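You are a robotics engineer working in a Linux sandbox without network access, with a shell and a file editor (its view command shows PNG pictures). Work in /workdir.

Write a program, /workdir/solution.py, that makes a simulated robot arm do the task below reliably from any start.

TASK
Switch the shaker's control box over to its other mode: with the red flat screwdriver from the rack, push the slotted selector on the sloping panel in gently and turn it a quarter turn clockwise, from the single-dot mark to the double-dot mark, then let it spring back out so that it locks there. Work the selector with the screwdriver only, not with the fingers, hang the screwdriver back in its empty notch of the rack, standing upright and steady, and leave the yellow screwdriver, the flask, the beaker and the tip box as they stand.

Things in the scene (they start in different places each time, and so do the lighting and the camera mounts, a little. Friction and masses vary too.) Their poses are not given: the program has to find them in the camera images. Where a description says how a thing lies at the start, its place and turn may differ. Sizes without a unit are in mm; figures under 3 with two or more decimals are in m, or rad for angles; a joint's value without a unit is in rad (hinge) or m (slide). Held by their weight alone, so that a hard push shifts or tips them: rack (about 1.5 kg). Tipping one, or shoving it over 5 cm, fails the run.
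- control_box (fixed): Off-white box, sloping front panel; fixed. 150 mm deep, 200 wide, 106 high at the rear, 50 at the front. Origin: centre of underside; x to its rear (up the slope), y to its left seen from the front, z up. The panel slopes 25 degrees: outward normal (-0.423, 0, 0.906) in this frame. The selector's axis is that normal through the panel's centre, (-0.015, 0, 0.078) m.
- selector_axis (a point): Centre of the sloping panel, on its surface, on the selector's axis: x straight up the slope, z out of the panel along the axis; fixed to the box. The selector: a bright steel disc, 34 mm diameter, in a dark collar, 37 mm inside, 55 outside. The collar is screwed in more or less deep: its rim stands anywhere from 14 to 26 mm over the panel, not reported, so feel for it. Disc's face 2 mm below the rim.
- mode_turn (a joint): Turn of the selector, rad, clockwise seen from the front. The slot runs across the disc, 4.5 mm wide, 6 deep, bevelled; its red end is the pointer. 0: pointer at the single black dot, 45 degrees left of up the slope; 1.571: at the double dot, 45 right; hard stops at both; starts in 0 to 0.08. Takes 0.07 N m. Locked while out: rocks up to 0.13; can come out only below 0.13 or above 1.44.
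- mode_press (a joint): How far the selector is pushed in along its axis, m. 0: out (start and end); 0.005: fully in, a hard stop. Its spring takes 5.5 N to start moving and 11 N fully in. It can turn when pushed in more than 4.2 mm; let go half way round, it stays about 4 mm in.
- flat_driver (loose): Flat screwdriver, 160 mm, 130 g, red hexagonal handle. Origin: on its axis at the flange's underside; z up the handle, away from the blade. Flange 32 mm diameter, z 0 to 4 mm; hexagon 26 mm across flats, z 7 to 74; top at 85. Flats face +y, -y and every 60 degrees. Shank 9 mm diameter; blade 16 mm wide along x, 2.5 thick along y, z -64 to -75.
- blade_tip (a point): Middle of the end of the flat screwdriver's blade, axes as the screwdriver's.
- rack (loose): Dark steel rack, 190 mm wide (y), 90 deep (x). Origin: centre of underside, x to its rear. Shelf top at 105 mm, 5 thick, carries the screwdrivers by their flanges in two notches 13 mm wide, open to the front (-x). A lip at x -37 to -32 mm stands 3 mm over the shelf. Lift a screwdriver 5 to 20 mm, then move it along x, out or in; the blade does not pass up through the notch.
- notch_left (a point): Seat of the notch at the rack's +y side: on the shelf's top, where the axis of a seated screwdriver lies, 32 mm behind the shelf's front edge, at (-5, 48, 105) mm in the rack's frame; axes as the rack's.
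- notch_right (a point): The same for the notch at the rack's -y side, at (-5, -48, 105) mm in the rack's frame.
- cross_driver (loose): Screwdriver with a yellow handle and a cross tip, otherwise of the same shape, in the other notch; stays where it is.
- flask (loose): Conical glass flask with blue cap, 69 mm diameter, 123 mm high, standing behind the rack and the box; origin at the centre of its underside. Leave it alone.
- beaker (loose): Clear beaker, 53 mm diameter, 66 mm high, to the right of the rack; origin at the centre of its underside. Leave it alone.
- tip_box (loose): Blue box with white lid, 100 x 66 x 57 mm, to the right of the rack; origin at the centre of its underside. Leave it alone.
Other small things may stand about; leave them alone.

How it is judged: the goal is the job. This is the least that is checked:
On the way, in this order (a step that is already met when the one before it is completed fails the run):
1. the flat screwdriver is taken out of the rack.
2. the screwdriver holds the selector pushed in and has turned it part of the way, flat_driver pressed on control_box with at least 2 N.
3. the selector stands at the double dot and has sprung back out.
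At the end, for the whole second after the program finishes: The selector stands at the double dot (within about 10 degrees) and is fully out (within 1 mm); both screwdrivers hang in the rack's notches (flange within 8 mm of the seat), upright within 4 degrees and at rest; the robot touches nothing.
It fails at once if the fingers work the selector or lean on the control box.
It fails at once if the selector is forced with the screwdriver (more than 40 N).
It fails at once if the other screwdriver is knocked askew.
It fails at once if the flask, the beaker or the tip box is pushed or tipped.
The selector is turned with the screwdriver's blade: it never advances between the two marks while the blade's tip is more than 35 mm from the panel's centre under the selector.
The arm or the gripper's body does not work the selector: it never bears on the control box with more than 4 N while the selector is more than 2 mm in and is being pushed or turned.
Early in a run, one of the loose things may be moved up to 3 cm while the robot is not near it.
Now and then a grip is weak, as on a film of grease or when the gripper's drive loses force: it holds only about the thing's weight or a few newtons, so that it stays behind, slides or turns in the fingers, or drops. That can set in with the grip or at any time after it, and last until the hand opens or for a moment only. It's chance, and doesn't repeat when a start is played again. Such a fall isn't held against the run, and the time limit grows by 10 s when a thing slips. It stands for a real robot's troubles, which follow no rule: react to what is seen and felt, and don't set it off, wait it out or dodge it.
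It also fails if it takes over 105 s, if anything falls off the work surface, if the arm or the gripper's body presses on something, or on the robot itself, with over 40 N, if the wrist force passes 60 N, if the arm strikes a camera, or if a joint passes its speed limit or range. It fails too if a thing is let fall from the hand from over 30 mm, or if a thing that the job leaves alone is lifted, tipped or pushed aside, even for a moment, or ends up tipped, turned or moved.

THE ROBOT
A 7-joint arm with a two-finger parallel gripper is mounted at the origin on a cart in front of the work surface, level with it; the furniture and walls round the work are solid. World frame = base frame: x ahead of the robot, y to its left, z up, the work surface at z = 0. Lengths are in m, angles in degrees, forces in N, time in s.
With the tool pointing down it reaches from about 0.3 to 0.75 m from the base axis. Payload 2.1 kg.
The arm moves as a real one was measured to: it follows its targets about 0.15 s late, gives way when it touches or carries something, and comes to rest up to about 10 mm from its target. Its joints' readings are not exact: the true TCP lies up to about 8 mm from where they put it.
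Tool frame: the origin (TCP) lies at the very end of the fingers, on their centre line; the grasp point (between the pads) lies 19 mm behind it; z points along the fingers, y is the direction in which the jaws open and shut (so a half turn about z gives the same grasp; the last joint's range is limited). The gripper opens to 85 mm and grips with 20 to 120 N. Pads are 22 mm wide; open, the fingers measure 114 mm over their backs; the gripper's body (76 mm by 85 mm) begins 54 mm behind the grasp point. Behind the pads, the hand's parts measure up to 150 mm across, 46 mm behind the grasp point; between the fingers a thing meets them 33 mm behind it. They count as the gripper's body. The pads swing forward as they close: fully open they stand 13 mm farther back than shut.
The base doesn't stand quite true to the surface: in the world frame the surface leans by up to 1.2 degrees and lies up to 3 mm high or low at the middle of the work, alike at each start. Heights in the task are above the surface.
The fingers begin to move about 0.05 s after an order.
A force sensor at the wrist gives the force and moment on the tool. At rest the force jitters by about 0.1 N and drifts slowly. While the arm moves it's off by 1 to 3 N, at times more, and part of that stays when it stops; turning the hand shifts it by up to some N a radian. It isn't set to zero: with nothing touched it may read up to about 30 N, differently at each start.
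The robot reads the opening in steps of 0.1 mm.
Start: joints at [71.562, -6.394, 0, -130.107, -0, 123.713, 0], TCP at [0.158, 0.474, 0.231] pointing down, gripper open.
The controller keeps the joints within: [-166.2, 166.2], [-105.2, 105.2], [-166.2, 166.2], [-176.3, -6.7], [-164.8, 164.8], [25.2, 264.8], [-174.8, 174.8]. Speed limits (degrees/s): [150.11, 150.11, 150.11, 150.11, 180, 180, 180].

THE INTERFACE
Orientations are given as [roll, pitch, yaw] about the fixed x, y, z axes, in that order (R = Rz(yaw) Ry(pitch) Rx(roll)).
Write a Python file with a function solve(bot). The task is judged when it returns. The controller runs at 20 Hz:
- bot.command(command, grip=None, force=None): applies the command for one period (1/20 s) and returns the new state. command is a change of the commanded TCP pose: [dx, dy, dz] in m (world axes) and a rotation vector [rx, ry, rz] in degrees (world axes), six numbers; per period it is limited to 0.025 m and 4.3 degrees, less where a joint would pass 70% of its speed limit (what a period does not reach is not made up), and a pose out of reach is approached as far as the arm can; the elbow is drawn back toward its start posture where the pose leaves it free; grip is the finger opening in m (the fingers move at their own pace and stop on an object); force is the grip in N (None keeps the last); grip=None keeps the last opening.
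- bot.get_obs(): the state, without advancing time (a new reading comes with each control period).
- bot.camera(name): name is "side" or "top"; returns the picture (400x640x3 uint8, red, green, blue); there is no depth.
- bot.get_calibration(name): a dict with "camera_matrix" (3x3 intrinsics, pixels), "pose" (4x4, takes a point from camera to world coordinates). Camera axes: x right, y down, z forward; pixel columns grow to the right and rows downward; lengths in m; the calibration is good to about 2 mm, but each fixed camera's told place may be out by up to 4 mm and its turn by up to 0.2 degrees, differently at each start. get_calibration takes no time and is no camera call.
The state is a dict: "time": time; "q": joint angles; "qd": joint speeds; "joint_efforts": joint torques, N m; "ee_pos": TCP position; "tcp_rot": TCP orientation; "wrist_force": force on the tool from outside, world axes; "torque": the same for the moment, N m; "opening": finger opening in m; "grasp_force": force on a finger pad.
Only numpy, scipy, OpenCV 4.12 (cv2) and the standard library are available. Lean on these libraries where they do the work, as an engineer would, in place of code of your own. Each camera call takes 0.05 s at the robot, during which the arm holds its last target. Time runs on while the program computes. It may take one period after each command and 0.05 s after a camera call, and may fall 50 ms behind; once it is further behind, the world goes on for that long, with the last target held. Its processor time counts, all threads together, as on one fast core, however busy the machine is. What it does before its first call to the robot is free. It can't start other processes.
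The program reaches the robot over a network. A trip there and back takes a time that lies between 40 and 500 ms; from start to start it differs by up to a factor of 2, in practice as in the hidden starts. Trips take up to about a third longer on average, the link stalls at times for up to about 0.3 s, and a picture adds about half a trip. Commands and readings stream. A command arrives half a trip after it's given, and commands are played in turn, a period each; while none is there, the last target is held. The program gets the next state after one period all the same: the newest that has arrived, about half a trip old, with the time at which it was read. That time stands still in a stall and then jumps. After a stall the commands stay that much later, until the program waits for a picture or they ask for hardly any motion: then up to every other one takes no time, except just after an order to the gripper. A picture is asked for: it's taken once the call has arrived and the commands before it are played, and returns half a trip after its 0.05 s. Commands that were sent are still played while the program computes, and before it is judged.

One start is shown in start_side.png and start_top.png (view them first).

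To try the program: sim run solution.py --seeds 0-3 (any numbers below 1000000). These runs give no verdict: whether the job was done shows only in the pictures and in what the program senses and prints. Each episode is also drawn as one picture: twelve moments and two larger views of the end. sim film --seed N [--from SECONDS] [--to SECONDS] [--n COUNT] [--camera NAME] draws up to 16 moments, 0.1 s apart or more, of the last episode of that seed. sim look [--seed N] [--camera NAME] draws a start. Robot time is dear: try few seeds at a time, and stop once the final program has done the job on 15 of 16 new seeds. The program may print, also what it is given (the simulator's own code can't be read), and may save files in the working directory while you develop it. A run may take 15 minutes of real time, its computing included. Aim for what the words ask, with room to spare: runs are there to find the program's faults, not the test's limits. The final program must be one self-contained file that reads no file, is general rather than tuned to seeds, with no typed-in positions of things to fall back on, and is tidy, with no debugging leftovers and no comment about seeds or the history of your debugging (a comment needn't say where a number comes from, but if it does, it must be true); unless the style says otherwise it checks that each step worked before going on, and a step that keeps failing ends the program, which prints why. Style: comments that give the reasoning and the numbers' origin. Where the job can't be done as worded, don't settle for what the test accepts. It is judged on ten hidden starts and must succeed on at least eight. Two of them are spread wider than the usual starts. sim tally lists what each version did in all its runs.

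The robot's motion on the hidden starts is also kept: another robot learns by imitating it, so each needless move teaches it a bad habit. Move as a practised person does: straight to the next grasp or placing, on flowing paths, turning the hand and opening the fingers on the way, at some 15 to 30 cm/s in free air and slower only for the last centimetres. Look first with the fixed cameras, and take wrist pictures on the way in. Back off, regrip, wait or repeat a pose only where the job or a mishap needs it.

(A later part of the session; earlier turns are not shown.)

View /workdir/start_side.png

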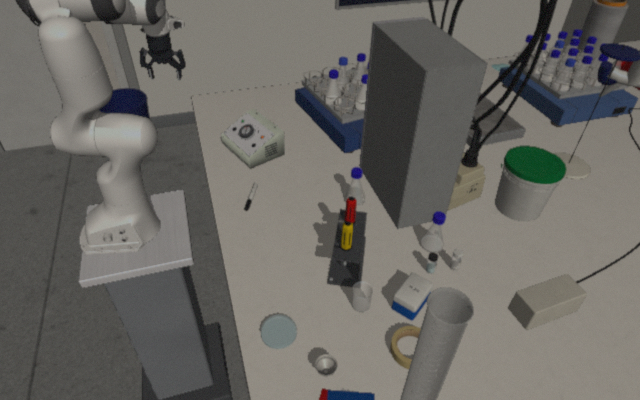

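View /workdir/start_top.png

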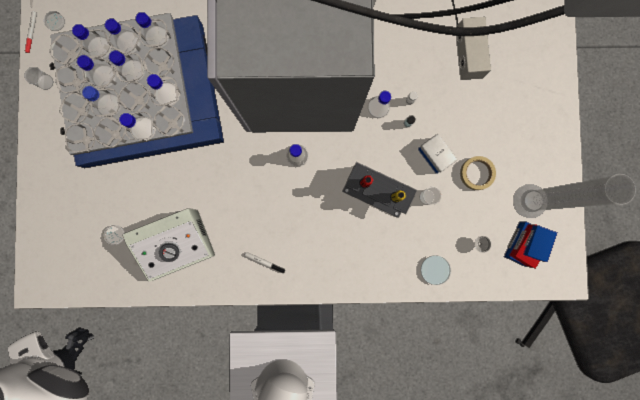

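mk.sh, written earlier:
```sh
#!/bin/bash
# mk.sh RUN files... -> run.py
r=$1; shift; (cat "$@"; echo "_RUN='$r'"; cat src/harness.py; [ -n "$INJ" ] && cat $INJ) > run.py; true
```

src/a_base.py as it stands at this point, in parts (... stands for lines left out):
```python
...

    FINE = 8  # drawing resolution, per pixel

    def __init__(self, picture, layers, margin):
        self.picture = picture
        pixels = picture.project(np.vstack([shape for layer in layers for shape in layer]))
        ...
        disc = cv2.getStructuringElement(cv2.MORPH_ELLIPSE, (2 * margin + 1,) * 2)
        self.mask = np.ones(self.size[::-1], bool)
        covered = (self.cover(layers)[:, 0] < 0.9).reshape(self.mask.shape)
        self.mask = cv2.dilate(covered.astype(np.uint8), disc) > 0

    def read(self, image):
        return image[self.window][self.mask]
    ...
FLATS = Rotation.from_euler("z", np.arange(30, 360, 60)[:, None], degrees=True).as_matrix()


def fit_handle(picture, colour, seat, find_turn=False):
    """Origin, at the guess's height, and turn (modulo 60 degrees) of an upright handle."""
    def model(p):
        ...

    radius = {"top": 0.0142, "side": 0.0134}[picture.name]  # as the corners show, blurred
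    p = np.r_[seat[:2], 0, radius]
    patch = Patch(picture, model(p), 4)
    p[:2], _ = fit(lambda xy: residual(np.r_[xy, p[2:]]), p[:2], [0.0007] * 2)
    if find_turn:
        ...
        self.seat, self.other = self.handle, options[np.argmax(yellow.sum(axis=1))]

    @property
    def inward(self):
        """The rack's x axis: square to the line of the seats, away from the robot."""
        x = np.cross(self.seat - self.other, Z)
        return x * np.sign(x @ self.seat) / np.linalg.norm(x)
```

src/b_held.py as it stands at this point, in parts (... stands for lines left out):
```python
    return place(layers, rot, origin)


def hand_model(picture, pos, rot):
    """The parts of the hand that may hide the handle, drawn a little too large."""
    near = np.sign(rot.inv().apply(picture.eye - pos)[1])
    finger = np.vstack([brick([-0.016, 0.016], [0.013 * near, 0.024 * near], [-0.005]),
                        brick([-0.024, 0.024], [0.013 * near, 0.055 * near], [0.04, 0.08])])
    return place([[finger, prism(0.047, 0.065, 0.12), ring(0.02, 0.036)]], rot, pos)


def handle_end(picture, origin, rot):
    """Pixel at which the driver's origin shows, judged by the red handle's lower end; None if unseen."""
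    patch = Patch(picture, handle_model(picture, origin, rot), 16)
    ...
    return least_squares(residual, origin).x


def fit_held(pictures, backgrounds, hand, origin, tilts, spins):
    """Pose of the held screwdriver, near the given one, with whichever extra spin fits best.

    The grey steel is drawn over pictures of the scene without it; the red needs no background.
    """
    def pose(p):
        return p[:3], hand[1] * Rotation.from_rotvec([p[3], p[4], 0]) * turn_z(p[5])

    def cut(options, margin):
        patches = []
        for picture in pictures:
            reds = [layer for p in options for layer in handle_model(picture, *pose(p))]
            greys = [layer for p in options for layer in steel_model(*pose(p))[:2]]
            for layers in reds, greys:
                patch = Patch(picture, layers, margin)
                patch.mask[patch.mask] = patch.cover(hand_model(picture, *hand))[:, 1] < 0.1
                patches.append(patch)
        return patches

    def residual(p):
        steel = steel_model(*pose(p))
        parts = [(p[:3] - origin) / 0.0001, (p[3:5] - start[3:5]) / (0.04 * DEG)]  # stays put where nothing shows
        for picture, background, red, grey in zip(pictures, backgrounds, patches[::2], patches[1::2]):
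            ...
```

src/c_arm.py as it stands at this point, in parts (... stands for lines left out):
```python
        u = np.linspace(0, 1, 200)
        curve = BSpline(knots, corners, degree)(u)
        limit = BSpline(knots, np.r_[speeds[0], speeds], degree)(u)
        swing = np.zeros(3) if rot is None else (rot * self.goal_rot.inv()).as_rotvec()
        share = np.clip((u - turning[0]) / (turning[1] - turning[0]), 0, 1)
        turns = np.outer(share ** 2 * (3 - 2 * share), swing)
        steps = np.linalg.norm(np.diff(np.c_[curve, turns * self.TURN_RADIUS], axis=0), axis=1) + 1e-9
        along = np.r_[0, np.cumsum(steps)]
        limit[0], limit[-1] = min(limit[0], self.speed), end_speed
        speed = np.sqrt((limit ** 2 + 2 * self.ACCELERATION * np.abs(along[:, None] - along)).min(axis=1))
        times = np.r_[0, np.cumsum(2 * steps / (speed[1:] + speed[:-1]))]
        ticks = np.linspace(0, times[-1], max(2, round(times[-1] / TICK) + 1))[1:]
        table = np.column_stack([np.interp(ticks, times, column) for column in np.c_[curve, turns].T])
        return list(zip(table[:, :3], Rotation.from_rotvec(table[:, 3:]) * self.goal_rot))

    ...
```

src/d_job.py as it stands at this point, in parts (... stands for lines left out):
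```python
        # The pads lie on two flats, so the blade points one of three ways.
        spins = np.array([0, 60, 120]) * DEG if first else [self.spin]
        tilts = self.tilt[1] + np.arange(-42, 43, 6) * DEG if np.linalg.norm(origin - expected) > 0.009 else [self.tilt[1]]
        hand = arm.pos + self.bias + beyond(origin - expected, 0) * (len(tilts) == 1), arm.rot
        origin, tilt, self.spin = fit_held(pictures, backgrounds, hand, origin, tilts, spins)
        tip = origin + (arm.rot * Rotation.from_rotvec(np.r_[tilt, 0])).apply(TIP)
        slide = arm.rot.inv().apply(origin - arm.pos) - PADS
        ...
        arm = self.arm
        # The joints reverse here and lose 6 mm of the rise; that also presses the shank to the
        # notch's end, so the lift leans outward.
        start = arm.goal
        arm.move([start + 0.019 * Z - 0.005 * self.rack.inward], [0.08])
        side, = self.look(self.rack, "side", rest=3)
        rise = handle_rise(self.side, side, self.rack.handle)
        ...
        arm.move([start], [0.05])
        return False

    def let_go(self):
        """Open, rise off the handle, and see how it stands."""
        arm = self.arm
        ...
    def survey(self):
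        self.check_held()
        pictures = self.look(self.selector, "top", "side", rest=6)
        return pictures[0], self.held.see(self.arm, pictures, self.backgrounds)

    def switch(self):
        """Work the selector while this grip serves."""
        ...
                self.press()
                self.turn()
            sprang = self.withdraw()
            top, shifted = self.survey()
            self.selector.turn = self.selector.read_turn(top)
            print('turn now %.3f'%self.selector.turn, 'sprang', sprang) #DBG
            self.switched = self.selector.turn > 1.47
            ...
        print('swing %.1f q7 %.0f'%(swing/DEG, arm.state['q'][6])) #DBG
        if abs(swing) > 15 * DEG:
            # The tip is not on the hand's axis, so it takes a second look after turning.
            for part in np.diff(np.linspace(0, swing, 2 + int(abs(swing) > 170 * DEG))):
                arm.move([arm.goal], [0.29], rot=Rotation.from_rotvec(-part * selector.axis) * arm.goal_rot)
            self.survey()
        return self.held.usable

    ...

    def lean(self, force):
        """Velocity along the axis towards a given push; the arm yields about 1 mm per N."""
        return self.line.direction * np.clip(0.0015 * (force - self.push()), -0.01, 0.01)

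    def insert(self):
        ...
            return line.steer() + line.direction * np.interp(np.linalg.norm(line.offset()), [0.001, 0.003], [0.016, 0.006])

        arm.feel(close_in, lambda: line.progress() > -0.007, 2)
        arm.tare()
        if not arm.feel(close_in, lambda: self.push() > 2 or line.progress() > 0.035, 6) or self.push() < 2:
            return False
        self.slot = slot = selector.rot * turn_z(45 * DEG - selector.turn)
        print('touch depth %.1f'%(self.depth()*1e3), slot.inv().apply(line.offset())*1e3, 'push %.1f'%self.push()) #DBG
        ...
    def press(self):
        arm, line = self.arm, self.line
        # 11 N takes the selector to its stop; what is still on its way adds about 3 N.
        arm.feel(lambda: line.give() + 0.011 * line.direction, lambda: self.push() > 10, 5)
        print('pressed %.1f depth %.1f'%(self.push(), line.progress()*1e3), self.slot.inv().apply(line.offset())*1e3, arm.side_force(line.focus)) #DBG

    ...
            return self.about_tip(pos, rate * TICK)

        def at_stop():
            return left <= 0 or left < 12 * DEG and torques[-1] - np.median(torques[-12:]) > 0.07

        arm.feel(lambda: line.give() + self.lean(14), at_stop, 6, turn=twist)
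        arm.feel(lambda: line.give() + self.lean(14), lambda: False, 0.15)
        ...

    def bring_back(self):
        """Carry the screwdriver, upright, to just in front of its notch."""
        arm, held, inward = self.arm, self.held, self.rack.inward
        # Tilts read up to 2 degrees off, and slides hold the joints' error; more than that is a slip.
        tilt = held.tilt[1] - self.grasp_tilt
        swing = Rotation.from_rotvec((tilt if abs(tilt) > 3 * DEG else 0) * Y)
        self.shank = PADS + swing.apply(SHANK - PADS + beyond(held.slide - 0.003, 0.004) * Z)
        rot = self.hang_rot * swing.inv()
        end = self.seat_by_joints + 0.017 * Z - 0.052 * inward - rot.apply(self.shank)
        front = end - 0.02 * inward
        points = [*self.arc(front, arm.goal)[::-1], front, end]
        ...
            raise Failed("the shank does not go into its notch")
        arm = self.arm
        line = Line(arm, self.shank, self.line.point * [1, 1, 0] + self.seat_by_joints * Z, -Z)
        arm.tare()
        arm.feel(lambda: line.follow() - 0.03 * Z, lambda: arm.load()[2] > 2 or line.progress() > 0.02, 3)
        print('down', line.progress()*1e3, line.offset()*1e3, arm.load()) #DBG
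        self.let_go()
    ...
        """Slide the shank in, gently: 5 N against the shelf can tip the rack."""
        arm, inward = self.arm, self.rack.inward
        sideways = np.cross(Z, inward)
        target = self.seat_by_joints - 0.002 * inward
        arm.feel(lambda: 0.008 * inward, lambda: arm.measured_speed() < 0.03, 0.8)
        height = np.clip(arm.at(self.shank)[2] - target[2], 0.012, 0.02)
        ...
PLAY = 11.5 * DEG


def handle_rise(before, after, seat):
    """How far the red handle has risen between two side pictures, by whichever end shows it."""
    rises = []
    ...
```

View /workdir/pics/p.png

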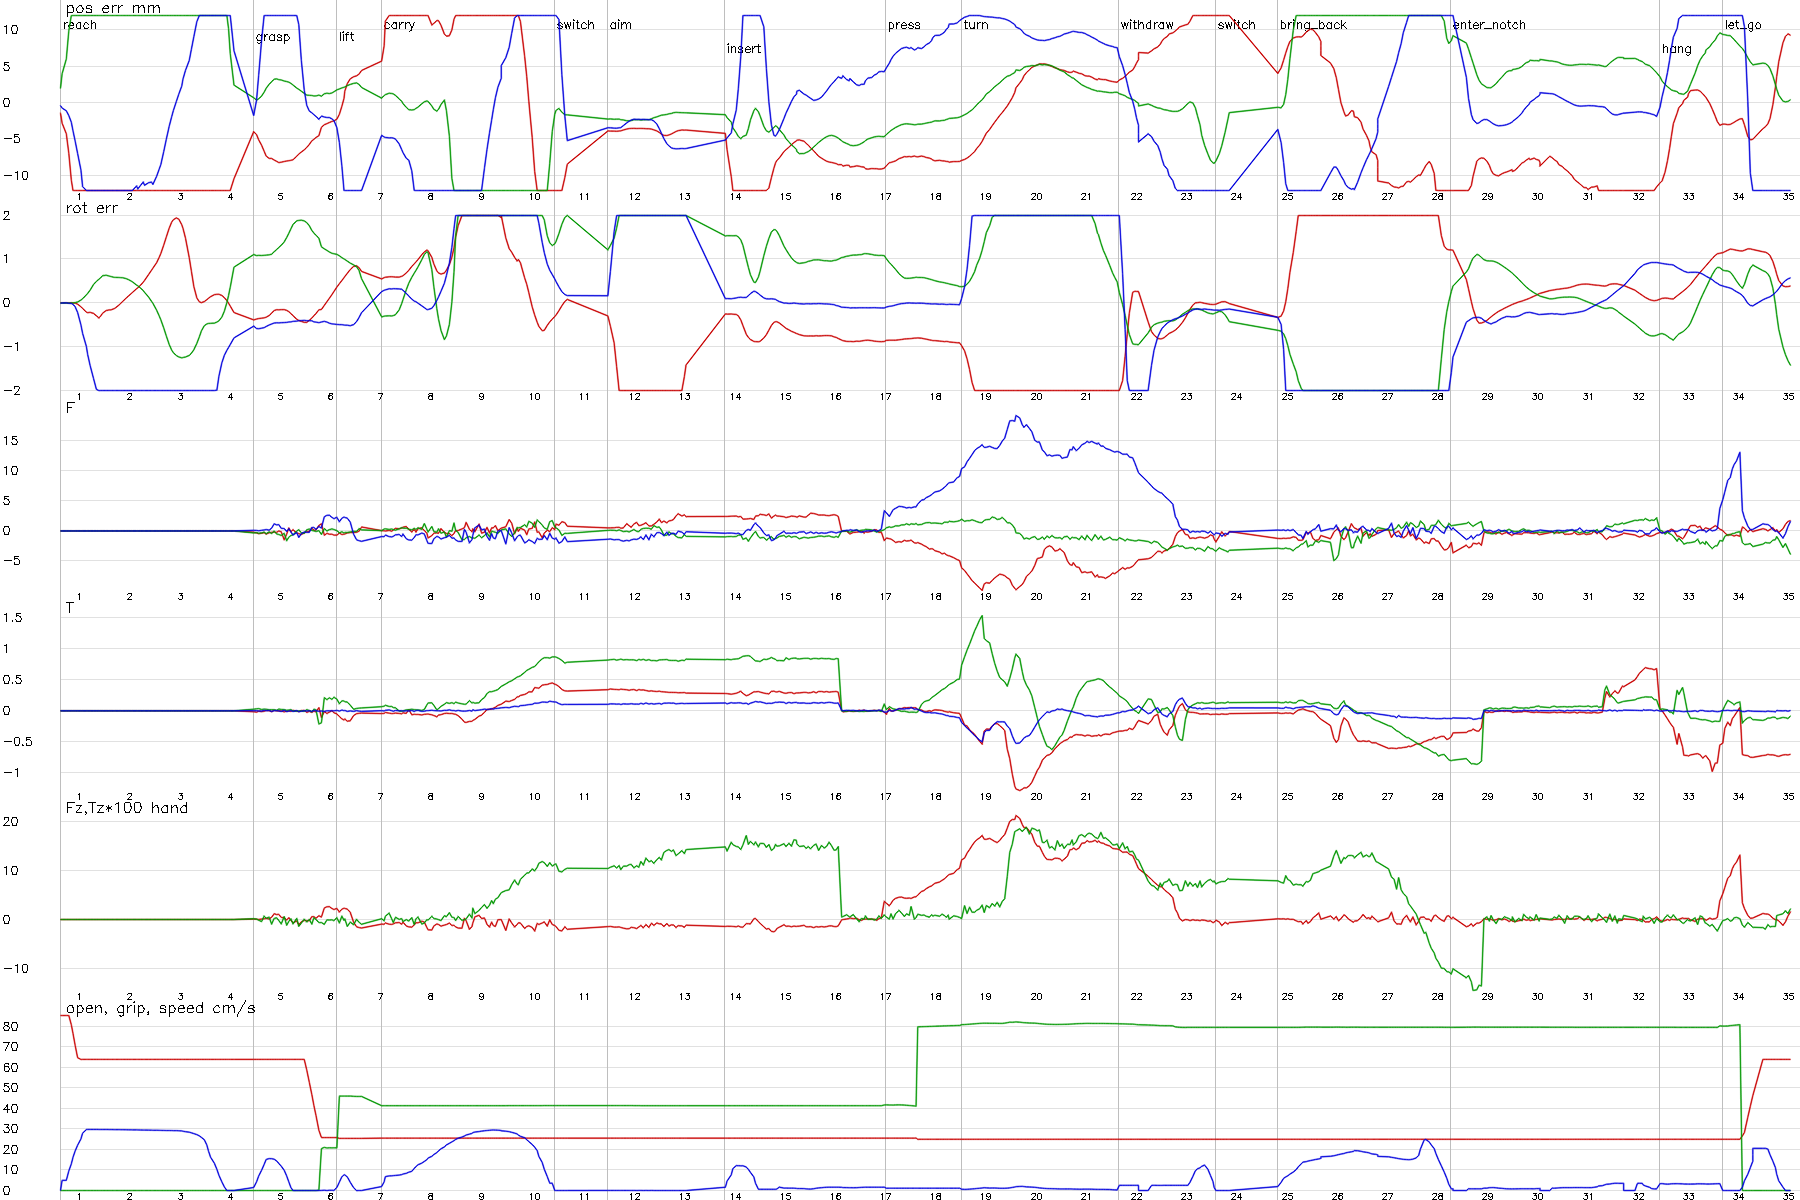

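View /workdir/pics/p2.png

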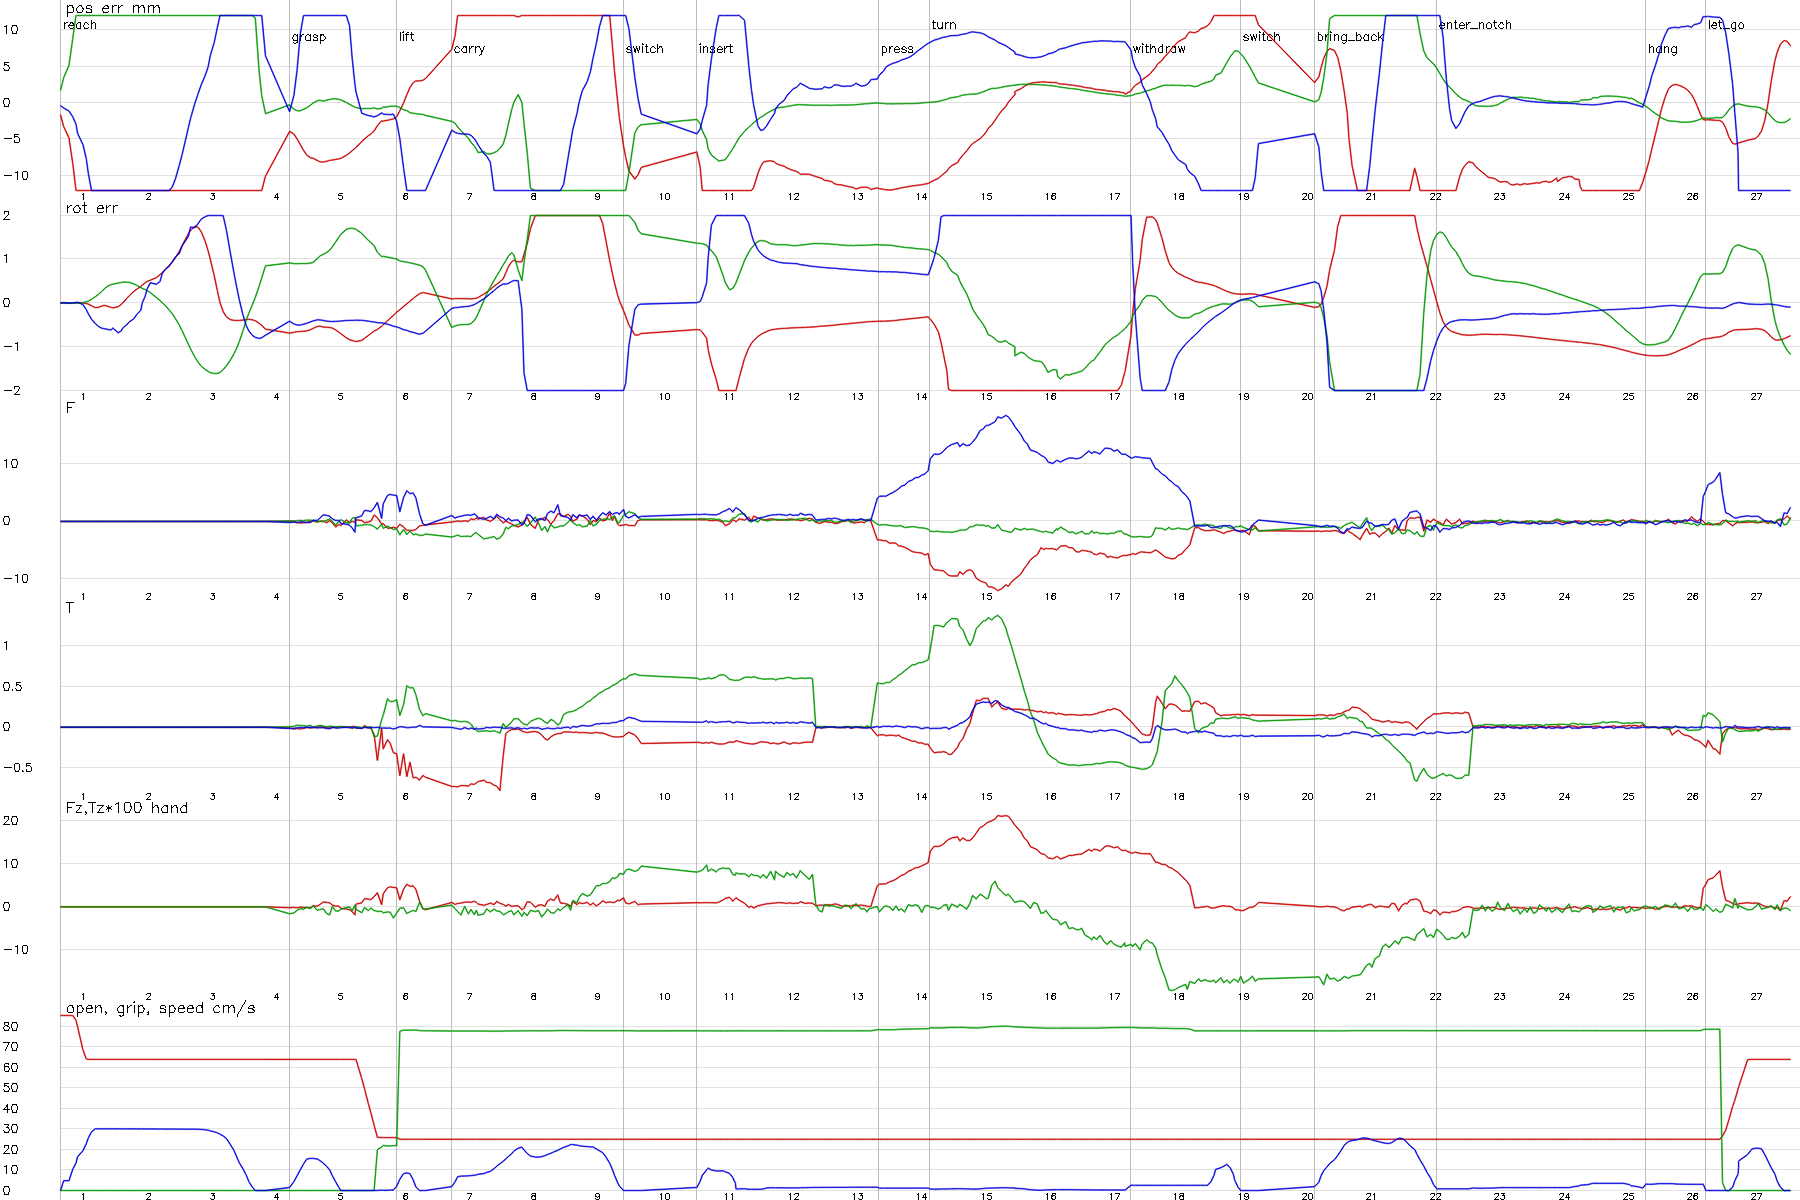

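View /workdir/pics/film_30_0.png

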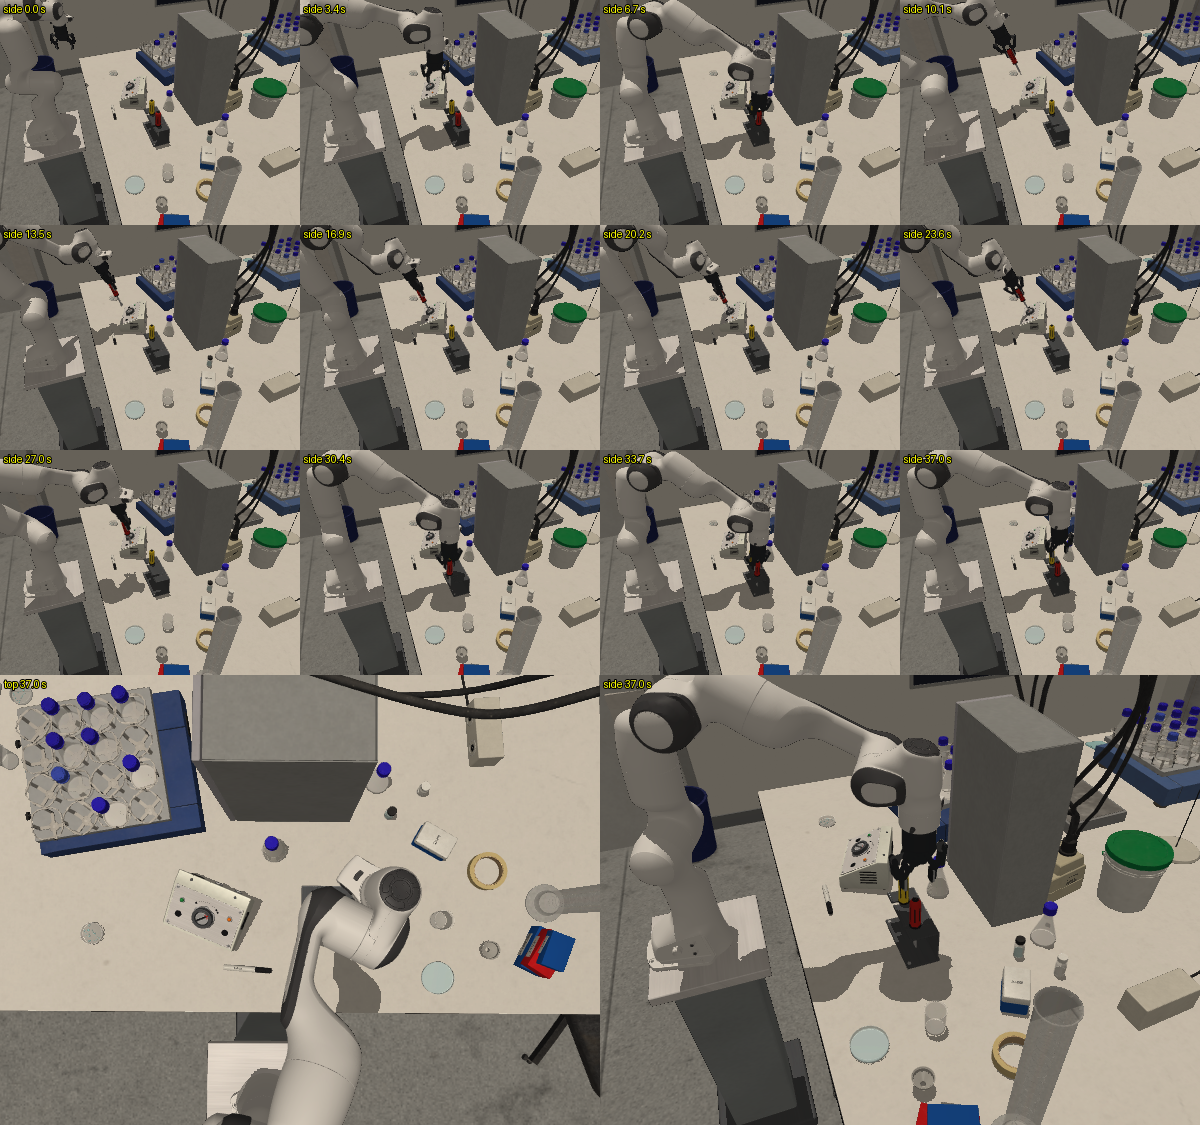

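```bash
cd /workdir; cat > ed.py <<'E'
def sub(f,*pairs):
    s=open('src/'+f).read()
    for a,b in zip(pairs[::2],pairs[1::2]):
        assert s.count(a)==1,(f,s.count(a),a); s=s.replace(a,b)
    open('src/'+f,'w').write(s)
def between(f,a,b,new):
    s=open('src/'+f).read(); i=s.index(a); j=s.index(b,i) if b else len(s)
    open('src/'+f,'w').write(s[:i]+new+s[j:])
E
python3 - <<'E'
from ed import *
sub('a_base.py','def __init__(self, picture, layers, margin):','def __init__(self, picture, layers, margin, hidden=()):',
'''        self.mask = cv2.dilate(covered.astype(np.uint8), disc) > 0
''','''        clear = (self.cover([hidden])[:, 1] < 0.1).reshape(self.mask.shape)
        self.mask = (cv2.dilate(covered.astype(np.uint8), disc) > 0) & clear
''','def fit_handle(picture, colour, seat, find_turn=False):','def fit_handle(picture, colour, seat, find_turn=False, hidden=()):',
'Patch(picture, model(p), 4)','Patch(picture, model(p), 4, hidden)',
'''    @property
    def inward(self):''','''    def shift_with_yellow(self, top):
        """With the red one out, follow the rack by the yellow handle and its own outline."""
        places = [p for p in handle_blobs(top, top.yellow, self.other[2]) if np.linalg.norm(p - self.other) < 0.07]
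        if not places:
            return
        other, _ = fit_handle(top, top.yellow, places[0])
        if np.linalg.norm(other - self.other) < 0.003:
            return
        side = np.sign((self.seat - self.other) @ np.cross(Z, self.inward))

        def model(p):  # about the yellow seat; the shelf's rear edge was measured in pictures
            ys = np.array([-0.095, 0.095]) + side * NOTCH_Y
            steel = [brick([-0.04, 0.047], ys, [-SHELF_Z]), brick([0.047], ys, [-SHELF_Z, 0]), brick([-0.032, 0.047], ys, [0])]
            return place([steel, [prism(0.015, 0, 0.08)]], turn_z(p[2]), np.r_[p[:2], other[2]])

        p = np.r_[other[:2], np.arctan2(self.inward[1], self.inward[0])]
        for margin in 10, 3:
            patch = Patch(top, model(p), margin)
            p, _ = fit(lambda q: misfit(patch.cover(model(q)), patch.read(top.rgb)), p, [0.001, 0.001, 0.015], 15)
        if np.linalg.norm(p[:2] - other[:2]) < 0.004:  # else the handle was half hidden
            self.other, self.seat = other, other + turn_z(p[2]).apply(2 * side * NOTCH_Y * Y)

    @property
    def inward(self):''')
between('b_held.py','def hand_model','def handle_end','''def hand_model(picture, pos, rot):
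    """What may hide the handle, drawn a little too large: the nearer finger, and the palm."""
    near = np.sign(rot.inv().apply(picture.eye - pos)[1])
    finger = np.vstack([brick([-0.016, 0.016], [0.013 * near, 0.024 * near], [-0.005]),
                        brick([-0.024, 0.024], [0.013 * near, 0.055 * near], [0.04, 0.08])])
    return place([[finger, prism(0.047, 0.065, 0.12), ring(0.02, 0.036)]], rot, pos)[0]


''')
between('b_held.py','    def cut(options','    def residual(p):\n        steel','''    def cut(options, margin):
        poses = [pose(p) for p in options]
        hands = [o + r.apply(GRASP_Z * Z + PADS) - hand_rot.apply(PADS) for o, r in poses]
        patches = []
        for picture in pictures:
            hidden = [shape for pos in hands for shape in hand_model(picture, pos, hand_rot)]
            reds = [layer for o, r in poses for layer in handle_model(picture, o, r)]
            greys = [layer for o, r in poses for layer in steel_model(o, r)[:2]]
            patches += [Patch(picture, reds, margin, hidden), Patch(picture, greys, margin, hidden)]
        return patches

''')
sub('b_held.py','hand, origin, tilts','hand_rot, origin, tilts','hand[1] * Rot','hand_rot * Rot')
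between('c_arm.py','        swing = np.zeros(3) if','        along = np.r_','''        lean, twist = self.split_turn(self.goal_rot if rot is None else rot, corners[-1])
        share = np.clip((u - turning[0]) / (turning[1] - turning[0]), 0, 1)
        share = share ** 2 * (3 - 2 * share)
        turned = share * np.hypot(np.linalg.norm(lean), twist) * self.TURN_RADIUS
        steps = np.linalg.norm(np.diff(np.c_[curve, turned], axis=0), axis=1) + 1e-9
''')
between('c_arm.py','        table = np.column','    def move(','''        table = np.column_stack([np.interp(ticks, times, column) for column in np.c_[curve, share].T])
        share = table[:, 3:]
        return zip(table[:, :3], self.goal_rot * Rotation.from_rotvec(share * lean) * turn_z(share * twist))

    def split_turn(self, rot, pos):
        """The turn to a pose, as a lean of the hand's axis and a twist about it.

        The twist goes the way round that keeps the last joint inside its range.
        """
        change = self.goal_rot.inv() * rot
        quaternion = change.as_quat()
        twist = 2 * np.arctan2(quaternion[2], quaternion[3])
        lean = (change * turn_z(-twist)).as_rotvec()
        last_joint = self.state["q"][6] * DEG + np.arctan2(pos[1], pos[0]) - np.arctan2(self.goal[1], self.goal[0])
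        return lean, last_joint - wrap(last_joint - twist, 2 * np.pi)

''')
sub('d_job.py','''        hand = arm.pos + self.bias + beyond(origin - expected, 0) * (len(tilts) == 1), arm.rot
''','','backgrounds, hand, origin','backgrounds, arm.rot, origin',
'''            for part in np.diff(np.linspace(0, swing, 2 + int(abs(swing) > 170 * DEG))):
                arm.move([arm.goal], [0.29], rot=Rotation.from_rotvec(-part * selector.axis) * arm.goal_rot)
''','''            arm.move([arm.goal], [0.29], rot=Rotation.from_rotvec(-swing * selector.axis) * arm.goal_rot)
''','np.clip(0.0015 * (force - self.push()), -0.01, 0.01)','np.clip(0.0022 * (force - self.push()), -0.015, 0.01)',
'lambda: self.push() > 10, 5)','lambda: self.push() > 9.5, 5)',
'''            return left <= 0 or left < 12 * DEG and torques[-1] - np.median(torques[-12:]) > 0.07
''','''            rise = torques[-1] - np.median(torques[-12:]) if torques else 0
            return left <= 0 or rise > (0.07 if left < 12 * DEG else 0.3)
''','held.slide - 0.003','held.slide - 0.004',
'- 0.052 * inward','- 0.046 * inward','target = self.seat_by_joints - 0.002 * inward','target = self.seat_by_joints',
'''        arm.tare()
        arm.feel(lambda: line.follow() - 0.03 * Z, lambda: arm.load()[2] > 2 or line.progress() > 0.02, 3)
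''','''
        def lower():
            return line.follow() - np.interp(line.progress(), [-0.014, -0.008], [0.035, 0.015]) * Z

        arm.feel(lower, lambda: arm.load()[2] > 2 or line.progress() > 0.02, 4)
''',
'''        return pictures[0], self.held.see(self.arm, pictures, self.backgrounds)
''','''        self.top = pictures[0]
        return self.held.see(self.arm, pictures, self.backgrounds)
''','top, shifted = self.survey()','shifted = self.survey()','read_turn(top)','read_turn(self.top)',
'''        arm, held, inward = self.arm, self.held, self.rack.inward
''','''        arm, held, rack = self.arm, self.held, self.rack
        seat = rack.seat
        self.top.shift = rack.shifts["top"]
        rack.shift_with_yellow(self.top)
        if rack.seat is not seat: print('RACK MOVED', (rack.seat-seat)*1e3) #DBG
        self.seat_by_joints = self.seat_by_joints + rack.seat - seat
        inward = rack.inward
''')
between('d_job.py','        start = arm.goal\n','    def let_go','''        start, rack = arm.goal, self.rack
        arm.move([start + 0.019 * Z - 0.006 * rack.inward], [0.08])
        side, = self.look(rack, "side", rest=4)
        expected = rack.seat + arm.at(SHANK) - self.seat_by_joints
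        hidden = hand_model(side, expected + GRASP_Z * Z, arm.rot)[:1]
        if np.linalg.norm(rack.other - side.eye) < np.linalg.norm(rack.seat - side.eye):
            hidden.append(prism(0.017, 0, HANDLE_TOP) + rack.other)
        halfway = np.r_[expected[:2], (expected[2] + rack.seat[2]) / 2]
        seen, _ = fit_handle(side, side.red, halfway, hidden=hidden)
        # Split what is seen into a rise and a shift square to the line of sight.
        sight = seen - side.eye
        square = np.cross(sight, Z) / np.linalg.norm(sight[:2])
        shift, rise, _ = np.linalg.solve(np.c_[square, Z, sight], seen - expected)
        print('lift', (expected-rack.seat)*1e3, 'shift %.1f rise %.1f'%(shift*1e3,rise*1e3), arm.load(1), arm.state['opening'], 'gf %.0f'%arm.state['grasp_force']) #DBG
        if rise > -0.006 and arm.state["grasp_force"] > 0.75 * GRIP_FORCE:
            self.seat_by_joints = self.seat_by_joints - shift * square  # closing may have drawn it off its seat
            return True
        arm.move([start], [0.05])
        return False

''')
between('d_job.py','def handle_rise','def solve','')
s=open('src/harness.py').read()
s=s.replace("        key='%d'","""        gf=np.array([(l['time'],l['grasp_force']) for l in b.log if l['tag'] not in ('reach','grasp','let_go')]); w=gf[gf[:,1]<65]
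        if len(w)>2: print('WEAK from %.1f to %.1f min %.1f median %.1f'%(w[0,0],w[-1,0],w[:,1].min(),np.median(w[:,1])))
        q=np.array([l['q'] for l in b.log]); print('qmin',q.min(0).round(),'qmax',q.max(0).round())
        key='%d'""")
open('src/harness.py','w').write(s)
E
./mk.sh r3 src/a_base.py src/b_held.py src/c_arm.py src/d_job.py; sim run run.py --seeds 4-11 | grep -v drawn
```

```text
seed 4: ran (30.61 s, 0.48 s of it while the program computed)
  peaks (forces smoothed over 0.04 s; joint_speed as a share of its limit): {'wrist_N': 19.64, 'joint_speed': 0.34}
  printed:
    rack [ 428.29 -160.61  105.84] -23.0 left box [470.89 214.44  75.18] 4.0 rim 20.4 turn 0.01
    moved 1.1 hex change -1.8
    closed 0.026068 [-0.49 -0.72 -1.76  0.04 -0.02  0.  ] [ 1.1  -1.2   1.36]
    lift [ 3.72 -1.05 14.1 ] shift -4.8 rise -3.3 [-0.43 -0.97 -1.52 -0.    0.04 -0.  ] 0.025004000000000002 gf 78
       spin costs [7599.    0. 5200.] 19478
      look tilt [0.75 1.17] spin 59.99999999999999 slide 3.6 scan 1 shifted False innov [-1.13  5.5   3.74] tip [  -3.31    1.88 -116.99] bias [-5.51 -2.41  0.51]
    swing -59.1 q7 -81
       spin costs [0.] 17833
      look tilt [ 0.42 -0.48] spin 59.99999999999999 slide 4.1 scan 1 shifted False innov [ 1.56 -0.67  0.3 ] tip [  -3.14    1.33 -116.89] bias [-6.57 -2.17  0.17]
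    touch depth 6.8 [-0.05 -0.57  0.  ] push 2.2
    pressed 9.7 depth 11.3 [ 0.11 -0.84  0.  ] [-2.88 -0.45 -1.31]
    turned left -0.1 depth 12.1 push 13.2 [-0.01 -0.01 -0.    0.    0.    0.04  0.03  0.01  0.02  0.   -0.01 -0.04 -0.05 -0.06 -0.06 -0.08]
    followed 5.3
       spin costs [0.] 11289
      look tilt [0.8  1.18] spin 59.99999999999999 slide 3.0 scan 1 shifted False innov [-2.02 -0.34 -0.88] tip [  -3.71    0.85 -116.94] bias [-6.84 -3.17 -0.64]
    turn now 1.564 sprang True
    in 0.0 h 15.8 prog -3.6 [-0.1  -0.25 -0.14] 0.0 [-0.18  0.11  0.  ]
    down -1.7240185545263076 [ 3.3  -1.59  0.  ] [-1.19 -0.04  2.82  0.08  0.29  0.01]
    let go [ 1.49 -2.48  0.  ]
    DONE
    WEAK from 5.6 to 6.0 min 4.2 median 4.3
    qmin [ -15.  -46.  -42. -162.  -22.  112. -126.] qmax [  72.   -4.   25. -130.    7.  162.    0.]
    key 46395
seed 5: ran (32.71 s, 0.5 s of it while the program computed)
  peaks (forces smoothed over 0.04 s; joint_speed as a share of its limit): {'wrist_N': 22.17, 'joint_speed': 0.33}
  printed:
    rack [ 497.7  -300.38  109.41] -27.0 right box [468.95  95.63  77.18] 2.0 rim 17.9 turn 0.01
    moved 0.7 hex change 2.7
    closed 0.025669 [-0.18 -0.25  1.28 -0.26  0.2   0.  ] [ 1.02 -1.21  0.71]
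    lift [ 3.39 -2.05 17.39] shift -5.1 rise 0.4 [ 0.17 -1.54 -0.11 -0.62  0.26 -0.02] 0.025004000000000002 gf 78
       spin costs [10266.     0.  2144.] 29914
      look tilt [0.23 0.32] spin 59.99999999999999 slide 5.3 scan 1 shifted False innov [0.87 3.22 5.01] tip [  -0.33    0.6  -116.36] bias [-4.31 -0.61  2.12]
    swing -58.4 q7 -99
       spin costs [0.] 30028
      look tilt [-0.62 -0.85] spin 59.99999999999999 slide 5.5 scan 1 shifted False innov [ 1.75 -2.06  0.25] tip [  -1.28   -0.21 -116.31] bias [-6.16  0.99  1.47]
    touch depth 6.9 [-0.14 -0.51  0.  ] push 2.7
    pressed 9.5 depth 10.8 [-0.02 -0.66  0.  ] [-2.97  0.16 -1.3 ]
    turned left -0.3 depth 11.9 push 12.4 [-0.   -0.01 -0.01  0.01  0.05  0.1   0.18  0.23  0.3   0.36  0.42  0.46  0.5   0.53  0.54  0.55]
    followed 4.7
       spin costs [0.] 21483
      look tilt [0.5  0.61] spin 59.99999999999999 slide 4.5 scan 1 shifted False innov [-0.17 -0.21 -1.03] tip [  -1.26   -0.28 -116.34] bias [-5.82  0.81  0.84]
    turn now 1.520 sprang True
    in 0.0 h 17.1 prog -1.9 [ 0.72  1.45 -0.21] -2.852166610893004 [-0.78 -0.54 -0.01]
    down -0.4264951680227891 [ 3.87 -1.84  0.  ] [-0.31  0.11  2.18  0.06  0.13 -0.  ]
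    let go [-1.11 -0.46 -0.  ]
    DONE
    qmin [ -30.  -48.  -39. -168.  -15.  114. -146.] qmax [  72.   15.   24. -113.   18.  165.    0.]
    key 43757
seed 6: ran (34.39 s, 0.35 s of it while the program computed)
  peaks (forces smoothed over 0.04 s; joint_speed as a share of its limit): {'wrist_N': 16.43, 'joint_speed': 0.48}
  printed:
    rack [ 456.32 -126.53  108.74] -18.0 right box [459.84 231.41  77.22] -13.0 rim 20.2 turn 0.04
    moved 1.1 hex change -3.9
    closed 0.025935 [-0.39  0.06 -0.73  0.01  0.07 -0.  ] [ 1.37 -1.81  1.48]
    lift [ 3.84  0.43 14.85] shift -1.6 rise -3.7 [-0.14  0.14 -0.08 -0.    0.05  0.  ] 0.025935 gf 8
    let go [-3.94 -0.75  0.  ]
    closed 0.025669 [-0.25  0.15  0.99  0.06 -0.01  0.01] [-6.08  0.48 -0.9 ]
    lift [-0.67 -1.81 16.13] shift -7.6 rise -3.2 [-0.13 -0.19 -0.54  0.    0.03  0.01] 0.025004000000000002 gf 78
       spin costs [7229. 4858.    0.] 26145
      look tilt [ 1.11 -0.3 ] spin 119.99999999999999 slide 5.6 scan 1 shifted False innov [-9.2  -0.21  4.95] tip [  -3.84    2.59 -116.11] bias [-1.18 -4.21  3.93]
    swing 2.4 q7 -53
    touch depth 6.2 [ 0.17  0.06 -0.  ] push 2.1
    pressed 9.7 depth 11.1 [ 1.16 -0.08 -0.  ] [-2.74 -0.9  -1.07]
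    turned left -0.2 depth 11.7 push 14.5 [ 0.    0.   -0.    0.01  0.01 -0.    0.01 -0.02 -0.07 -0.14 -0.2  -0.25 -0.28 -0.33 -0.37]
    followed 5.4
       spin costs [0.] 19725
      look tilt [-0.88  0.25] spin 119.99999999999999 slide 3.9 scan 1 shifted False innov [-1.85 -4.47 -1.51] tip [  -2.82    1.01 -115.9 ] bias [-3.1  -6.64  1.82]
    turn now 1.538 sprang True
    in 0.0 h 16.2 prog -2.8 [-0.11 -0.36 -0.29] 0.0 [-0.14  0.04  0.  ]
    down -0.2567314140572291 [ 3.45 -1.5   0.  ] [-1.45  0.65  4.15  0.05  0.36 -0.  ]
    let go [ 1.12 -3.27  0.  ]
    DONE
    qmin [ -12.  -44.  -41. -156.  -31.  114. -121.] qmax [  72.   -2.   39. -130.    8.  150.   70.]
    key 44623
seed 7: ran (31.49 s, 0.38 s of it while the program computed)
  peaks (forces smoothed over 0.04 s; joint_speed as a share of its limit): {'wrist_N': 19.0, 'joint_speed': 0.42}
  printed:
    rack [445.47 -24.82 106.64] 27.0 left box [523.65 316.06  75.2 ] -9.0 rim 21.2 turn 0.03
    moved 2.9 hex change 1.4
    closed 0.025802000000000002 [ 0.35 -0.32 -0.42 -0.06 -0.01 -0.  ] [ 1.12 -2.06  1.24]
    lift [ 3.57 -2.49 14.46] shift -4.5 rise -3.3 [ 0.49  0.18 -0.21 -0.01  0.04 -0.01] 0.025004000000000002 gf 80
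       spin costs [10096.  7788.     0.] 35795
      look tilt [1.08 1.12] spin 119.99999999999999 slide 4.8 scan 1 shifted False innov [-4.43  3.76  4.93] tip [  -4.81    2.62 -116.67] bias [-4.55 -2.46  2.16]
    swing 2.1 q7 -38
    touch depth 4.4 [ 0.48 -0.47  0.  ] push 2.2
    pressed 9.5 depth 8.9 [ 1.07 -0.45  0.  ] [-1.72 -1.62 -0.58]
    turned left -0.2 depth 9.9 push 11.9 [ 0.   -0.    0.    0.01  0.01  0.01  0.05  0.07  0.05  0.05  0.02 -0.01 -0.03 -0.05 -0.08]
    followed 5.2
       spin costs [0.] 23837
      look tilt [-0.    0.96] spin 119.99999999999999 slide 2.4 scan 1 shifted False innov [ 1.36 -3.85 -2.59] tip [  -2.5     1.95 -116.7 ] bias [-4.49 -5.56  0.29]
    turn now 1.558 sprang True
    in 0.0 h 15.4 prog -3.4 [ 0.17 -0.34  0.  ] 0.0 [-0.24 -0.05  0.  ]
    down 0.3233495665905112 [7.78 2.52 0.  ] [-1.83  0.34  4.13 -0.06  0.48  0.01]
    let go [ 2.34 -2.38  0.  ]
    DONE
    qmin [   1.  -34.  -33. -152.  -34.  115.  -57.] qmax [  72.    3.   25. -130.    0.  146.   70.]
    key 46400
seed 8: ran (35.17 s, 0.46 s of it while the program computed)
  peaks (forces smoothed over 0.04 s; joint_speed as a share of its limit): {'wrist_N': 14.98, 'joint_speed': 0.35}
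  printed:
    rack [ 612.98 -336.49  107.32] -14.0 right box [505.56 293.71  73.54] 6.0 rim 19.9 turn 0.06
    moved 2.0 hex change -1.0
    closed 0.025669 [ 0.31 -0.07  0.15 -0.03 -0.03 -0.  ] [-3.56  2.37  0.78]
    lift [ 1.31 -2.55 18.25] shift -3.2 rise -1.2 [ 0.61 -0.19 -1.22 -0.01  0.02  0.  ] 0.025004000000000002 gf 78
       spin costs [8835.    0. 6858.] 18837
      look tilt [1.14 2.28] spin 59.99999999999999 slide 6.0 scan 15 shifted False innov [-4.84  3.49  5.27] tip [  -7.72    2.73 -115.48] bias [-3.61 -3.63  2.49]
    swing -56.5 q7 -71
       spin costs [0.] 15704
      look tilt [0.55 1.16] spin 59.99999999999999 slide 6.5 scan 1 shifted False innov [2.49 0.64 0.15] tip [  -5.99    2.13 -115.45] bias [-4.31 -4.85  2.21]
    touch depth 6.1 [ 0.01 -0.01  0.  ] push 2.5
    pressed 9.6 depth 10.6 [ 1.06 -0.57  0.  ] [-1.92 -0.81 -0.92]
    turned left -0.2 depth 11.5 push 14.0 [-0.02 -0.01 -0.01 -0.01  0.01  0.05  0.08  0.08  0.08  0.07  0.06  0.06  0.04  0.02 -0.  ]
    followed 5.2
       spin costs [0.] 13233
      look tilt [1.11 2.76] spin 59.99999999999999 slide 4.6 scan 1 shifted False innov [-1.95 -0.14 -1.49] tip [  -6.61    1.69 -115.43] bias [-4.42 -5.7   0.89]
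    turn now 1.550 sprang True
    in 0.0 h 16.4 prog -3.6 [ 0.03  0.11 -0.03] 0.0 [-0.26 -0.   -0.01]
    down -3.4145642005181247 [ 3.6 -1.3  0. ] [-0.96  1.44  9.15  0.39  0.36  0.01]
    let go [-1.28 -2.65  0.  ]
    DONE
    qmin [ -26.  -30.  -37. -152.  -32.  111. -117.] qmax [ 72.  33.  33. -83.  14. 158.   0.]
    key 43654
seed 9: ran (34.52 s, 0.49 s of it while the program computed)
  peaks (forces smoothed over 0.04 s; joint_speed as a share of its limit): {'wrist_N': 22.64, 'joint_speed': 0.33}
  printed:
    rack [ 611.22 -233.52  107.98] 25.0 right box [424.39 240.67  75.44] 14.0 rim 22.7 turn 0.02
    moved 2.2 hex change -1.5
    closed 0.025802000000000002 [-0.49 -0.39  1.75 -0.09  0.02 -0.01] [-1.68  1.71  0.39]
    lift [ 1.81 -3.26 17.75] shift -4.5 rise -3.4 [-0.24  0.06 -0.98  0.02  0.03 -0.02] 0.024871 gf 78
       spin costs [4709.    0. 3980.] 16344
      look tilt [0.63 2.95] spin 59.99999999999999 slide 7.3 scan 15 shifted False innov [-8.99  0.24  5.47] tip [ -11.25    1.47 -114.05] bias [ 0.44 -4.43  4.09]
    swing -58.4 q7 -95
       spin costs [0.] 13852
      look tilt [0.09 2.51] spin 59.99999999999999 slide 7.3 scan 1 shifted False innov [ 0.89 -5.11 -0.17] tip [ -15.21    0.44 -113.96] bias [-3.38 -0.37  2.64]
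    touch depth 7.3 [ 0.18 -0.9  -0.  ] push 2.6
    pressed 9.7 depth 11.6 [ 1.18 -1.65  0.  ] [-2.43 -0.61 -1.26]
    turned left -0.1 depth 12.7 push 17.3 [-0.01 -0.   -0.02 -0.    0.02  0.02  0.05  0.05  0.06  0.07  0.08  0.09  0.07  0.06  0.06  0.08]
    followed 4.8
       spin costs [0.] 10060
      look tilt [0.29 3.26] spin 59.99999999999999 slide 6.0 scan 1 shifted False innov [-0.52 -1.29 -1.14] tip [ -14.91    0.08 -114.01] bias [-2.46 -1.08  2.11]
    turn now 1.572 sprang True
    in 0.0 h 14.2 prog -2.4 [ 0.59 -1.23 -0.83] 0.6775181817718594 [-1.26  0.86 -0.01]
    down -0.4329640346553698 [3.49 0.37 0.  ] [-0.69 -0.03  2.36 -0.04  0.07  0.01]
    let go [-2.91 -2.79  0.  ]
    DONE
    qmin [ -19.  -54.  -35. -167.  -12.  110. -139.] qmax [ 72.  26.  30. -96.  16. 164.   0.]
    key 43393
seed 10: ran (33.49 s, 0.45 s of it while the program computed)
  peaks (forces smoothed over 0.04 s; joint_speed as a share of its limit): {'wrist_N': 23.82, 'joint_speed': 0.43}
  printed:
    rack [ 549.4  -108.36  108.63] 13.0 left box [458.19 125.    77.52] -14.0 rim 24.7 turn 0.07
    moved 0.6 hex change 1.8
    closed 0.026334 [ 0.19 -0.94 -1.75 -0.32 -0.03  0.  ] [ 1.   -2.85  1.51]
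    lift [ 5.34  0.6  16.32] shift -4.9 rise -1.8 [ 0.51 -0.72 -2.05 -0.38 -0.1  -0.02] 0.025137000000000003 gf 78
       spin costs [8120. 3167.    0.] 24879
      look tilt [0.15 0.18] spin 119.99999999999999 slide 2.5 scan 1 shifted False innov [1.11 2.15 2.47] tip [   0.13    0.39 -117.36] bias [-2.63  0.65  0.79]
    swing 4.2 q7 -59
    touch depth 1.2 [ 0.53 -1.5  -0.  ] push 3.4
      sweep 0.003 depth 3.1 [ 1.99  2.33 -0.  ] [ 0.25  1.36 -0.01] 0.6271989666569112
      sweep -0.003 depth 3.6 [ 0.77  3.27 -0.  ] [-0.05  0.14  0.  ] 0.012280649145973599
    pressed 9.5 depth 12.3 [-3.09  6.98 -0.  ] [-1.74 -1.96 -0.5 ]
    turned left -0.1 depth 13.2 push 19.3 [-0.02 -0.03 -0.03 -0.03 -0.02 -0.02  0.03 -0.   -0.04 -0.08 -0.15 -0.23 -0.31 -0.4  -0.47]
    followed 5.4
       spin costs [0.] 17814
      look tilt [0.38 2.12] spin 119.99999999999999 slide 2.9 scan 1 shifted False innov [-5.76 -1.94  0.6 ] tip [  -1.84   -1.44 -116.95] bias [-5.63  1.27 -0.59]
    turn now 1.561 sprang True
    in 0.0 h 16.7 prog 1.3 [ 0.28 -1.17 -0.38] 0.0 [-0.36 -0.04 -0.  ]
    down -0.188647829844929 [7.57 3.61 0.  ] [-1.5   0.96  8.61  0.34  0.64  0.03]
    let go [ 1.02  1.81 -0.  ]
    DONE
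    WEAK from 6.1 to 6.3 min 19.0 median 19.1
    qmin [  -8.  -42.  -31. -164.  -22.  117.  -67.] qmax [  72.   12.   28. -118.    3.  158.   43.]
    key 45001
seed 11: ran (33.52 s, 0.46 s of it while the program computed)
  peaks (forces smoothed over 0.04 s; joint_speed as a share of its limit): {'wrist_N': 16.94, 'joint_speed': 0.36}
  printed:
    rack [ 447.98 -220.51  110.02] -43.0 left box [480.47 262.45  77.69] 2.0 rim 21.0 turn 0.02
    moved 0.2 hex change -0.9
    closed 0.025802000000000002 [-0.02 -0.27  0.94 -0.04 -0.01 -0.01] [ 1.21 -0.21 -0.98]
    lift [ 4.76  0.91 15.34] shift -4.6 rise -3.5 [-0.4  -1.23 -0.37 -0.32  0.29 -0.01] 0.025004000000000002 gf 78
       spin costs [4220.    0. 2425.] 15593
      look tilt [0.56 0.78] spin 59.99999999999999 slide 7.9 scan 15 shifted False innov [-3.83  6.24  5.11] tip [  -3.68    1.41 -113.77] bias [-6.26 -3.69  1.3 ]
    swing -58.8 q7 -69
       spin costs [0.] 18220
      look tilt [ 0.79 -0.97] spin 59.99999999999999 slide 8.2 scan 1 shifted False innov [2.97 1.22 0.24] tip [  -1.26    0.77 -113.7 ] bias [-6.96 -5.55  1.07]
    touch depth 6.8 [ 0.12 -0.07  0.  ] push 2.4
    pressed 9.8 depth 11.8 [ 1.94 -1.41  0.  ] [-2.32 -0.54 -1.06]
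    turned left -0.1 depth 12.2 push 12.5 [-0.   -0.   -0.01 -0.01  0.02  0.08  0.12  0.13  0.15  0.16  0.18  0.18  0.18  0.19  0.2   0.19]
    followed 5.0
       spin costs [0.] 11760
      look tilt [0.78 1.33] spin 59.99999999999999 slide 7.0 scan 1 shifted False innov [-1.9   0.51 -1.1 ] tip [  -2.1     0.48 -113.62] bias [-7.5  -6.04 -0.17]
    turn now 1.501 sprang True
    in 0.0 h 16.4 prog -3.8 [ 0.05  0.06 -0.24] 0.0 [-0.19  0.08 -0.  ]
    down -0.3911321465620565 [ 1.77 -2.66  0.  ] [-2.5   1.12  8.89  0.26  0.66 -0.02]
    let go [ 0.76 -1.55 -0.  ]
    DONE
    qmin [ -20.  -41.  -43. -157.  -31.  113. -115.] qmax [  72.    2.   29. -129.    6.  157.    0.]
    key 43975
8 run
```

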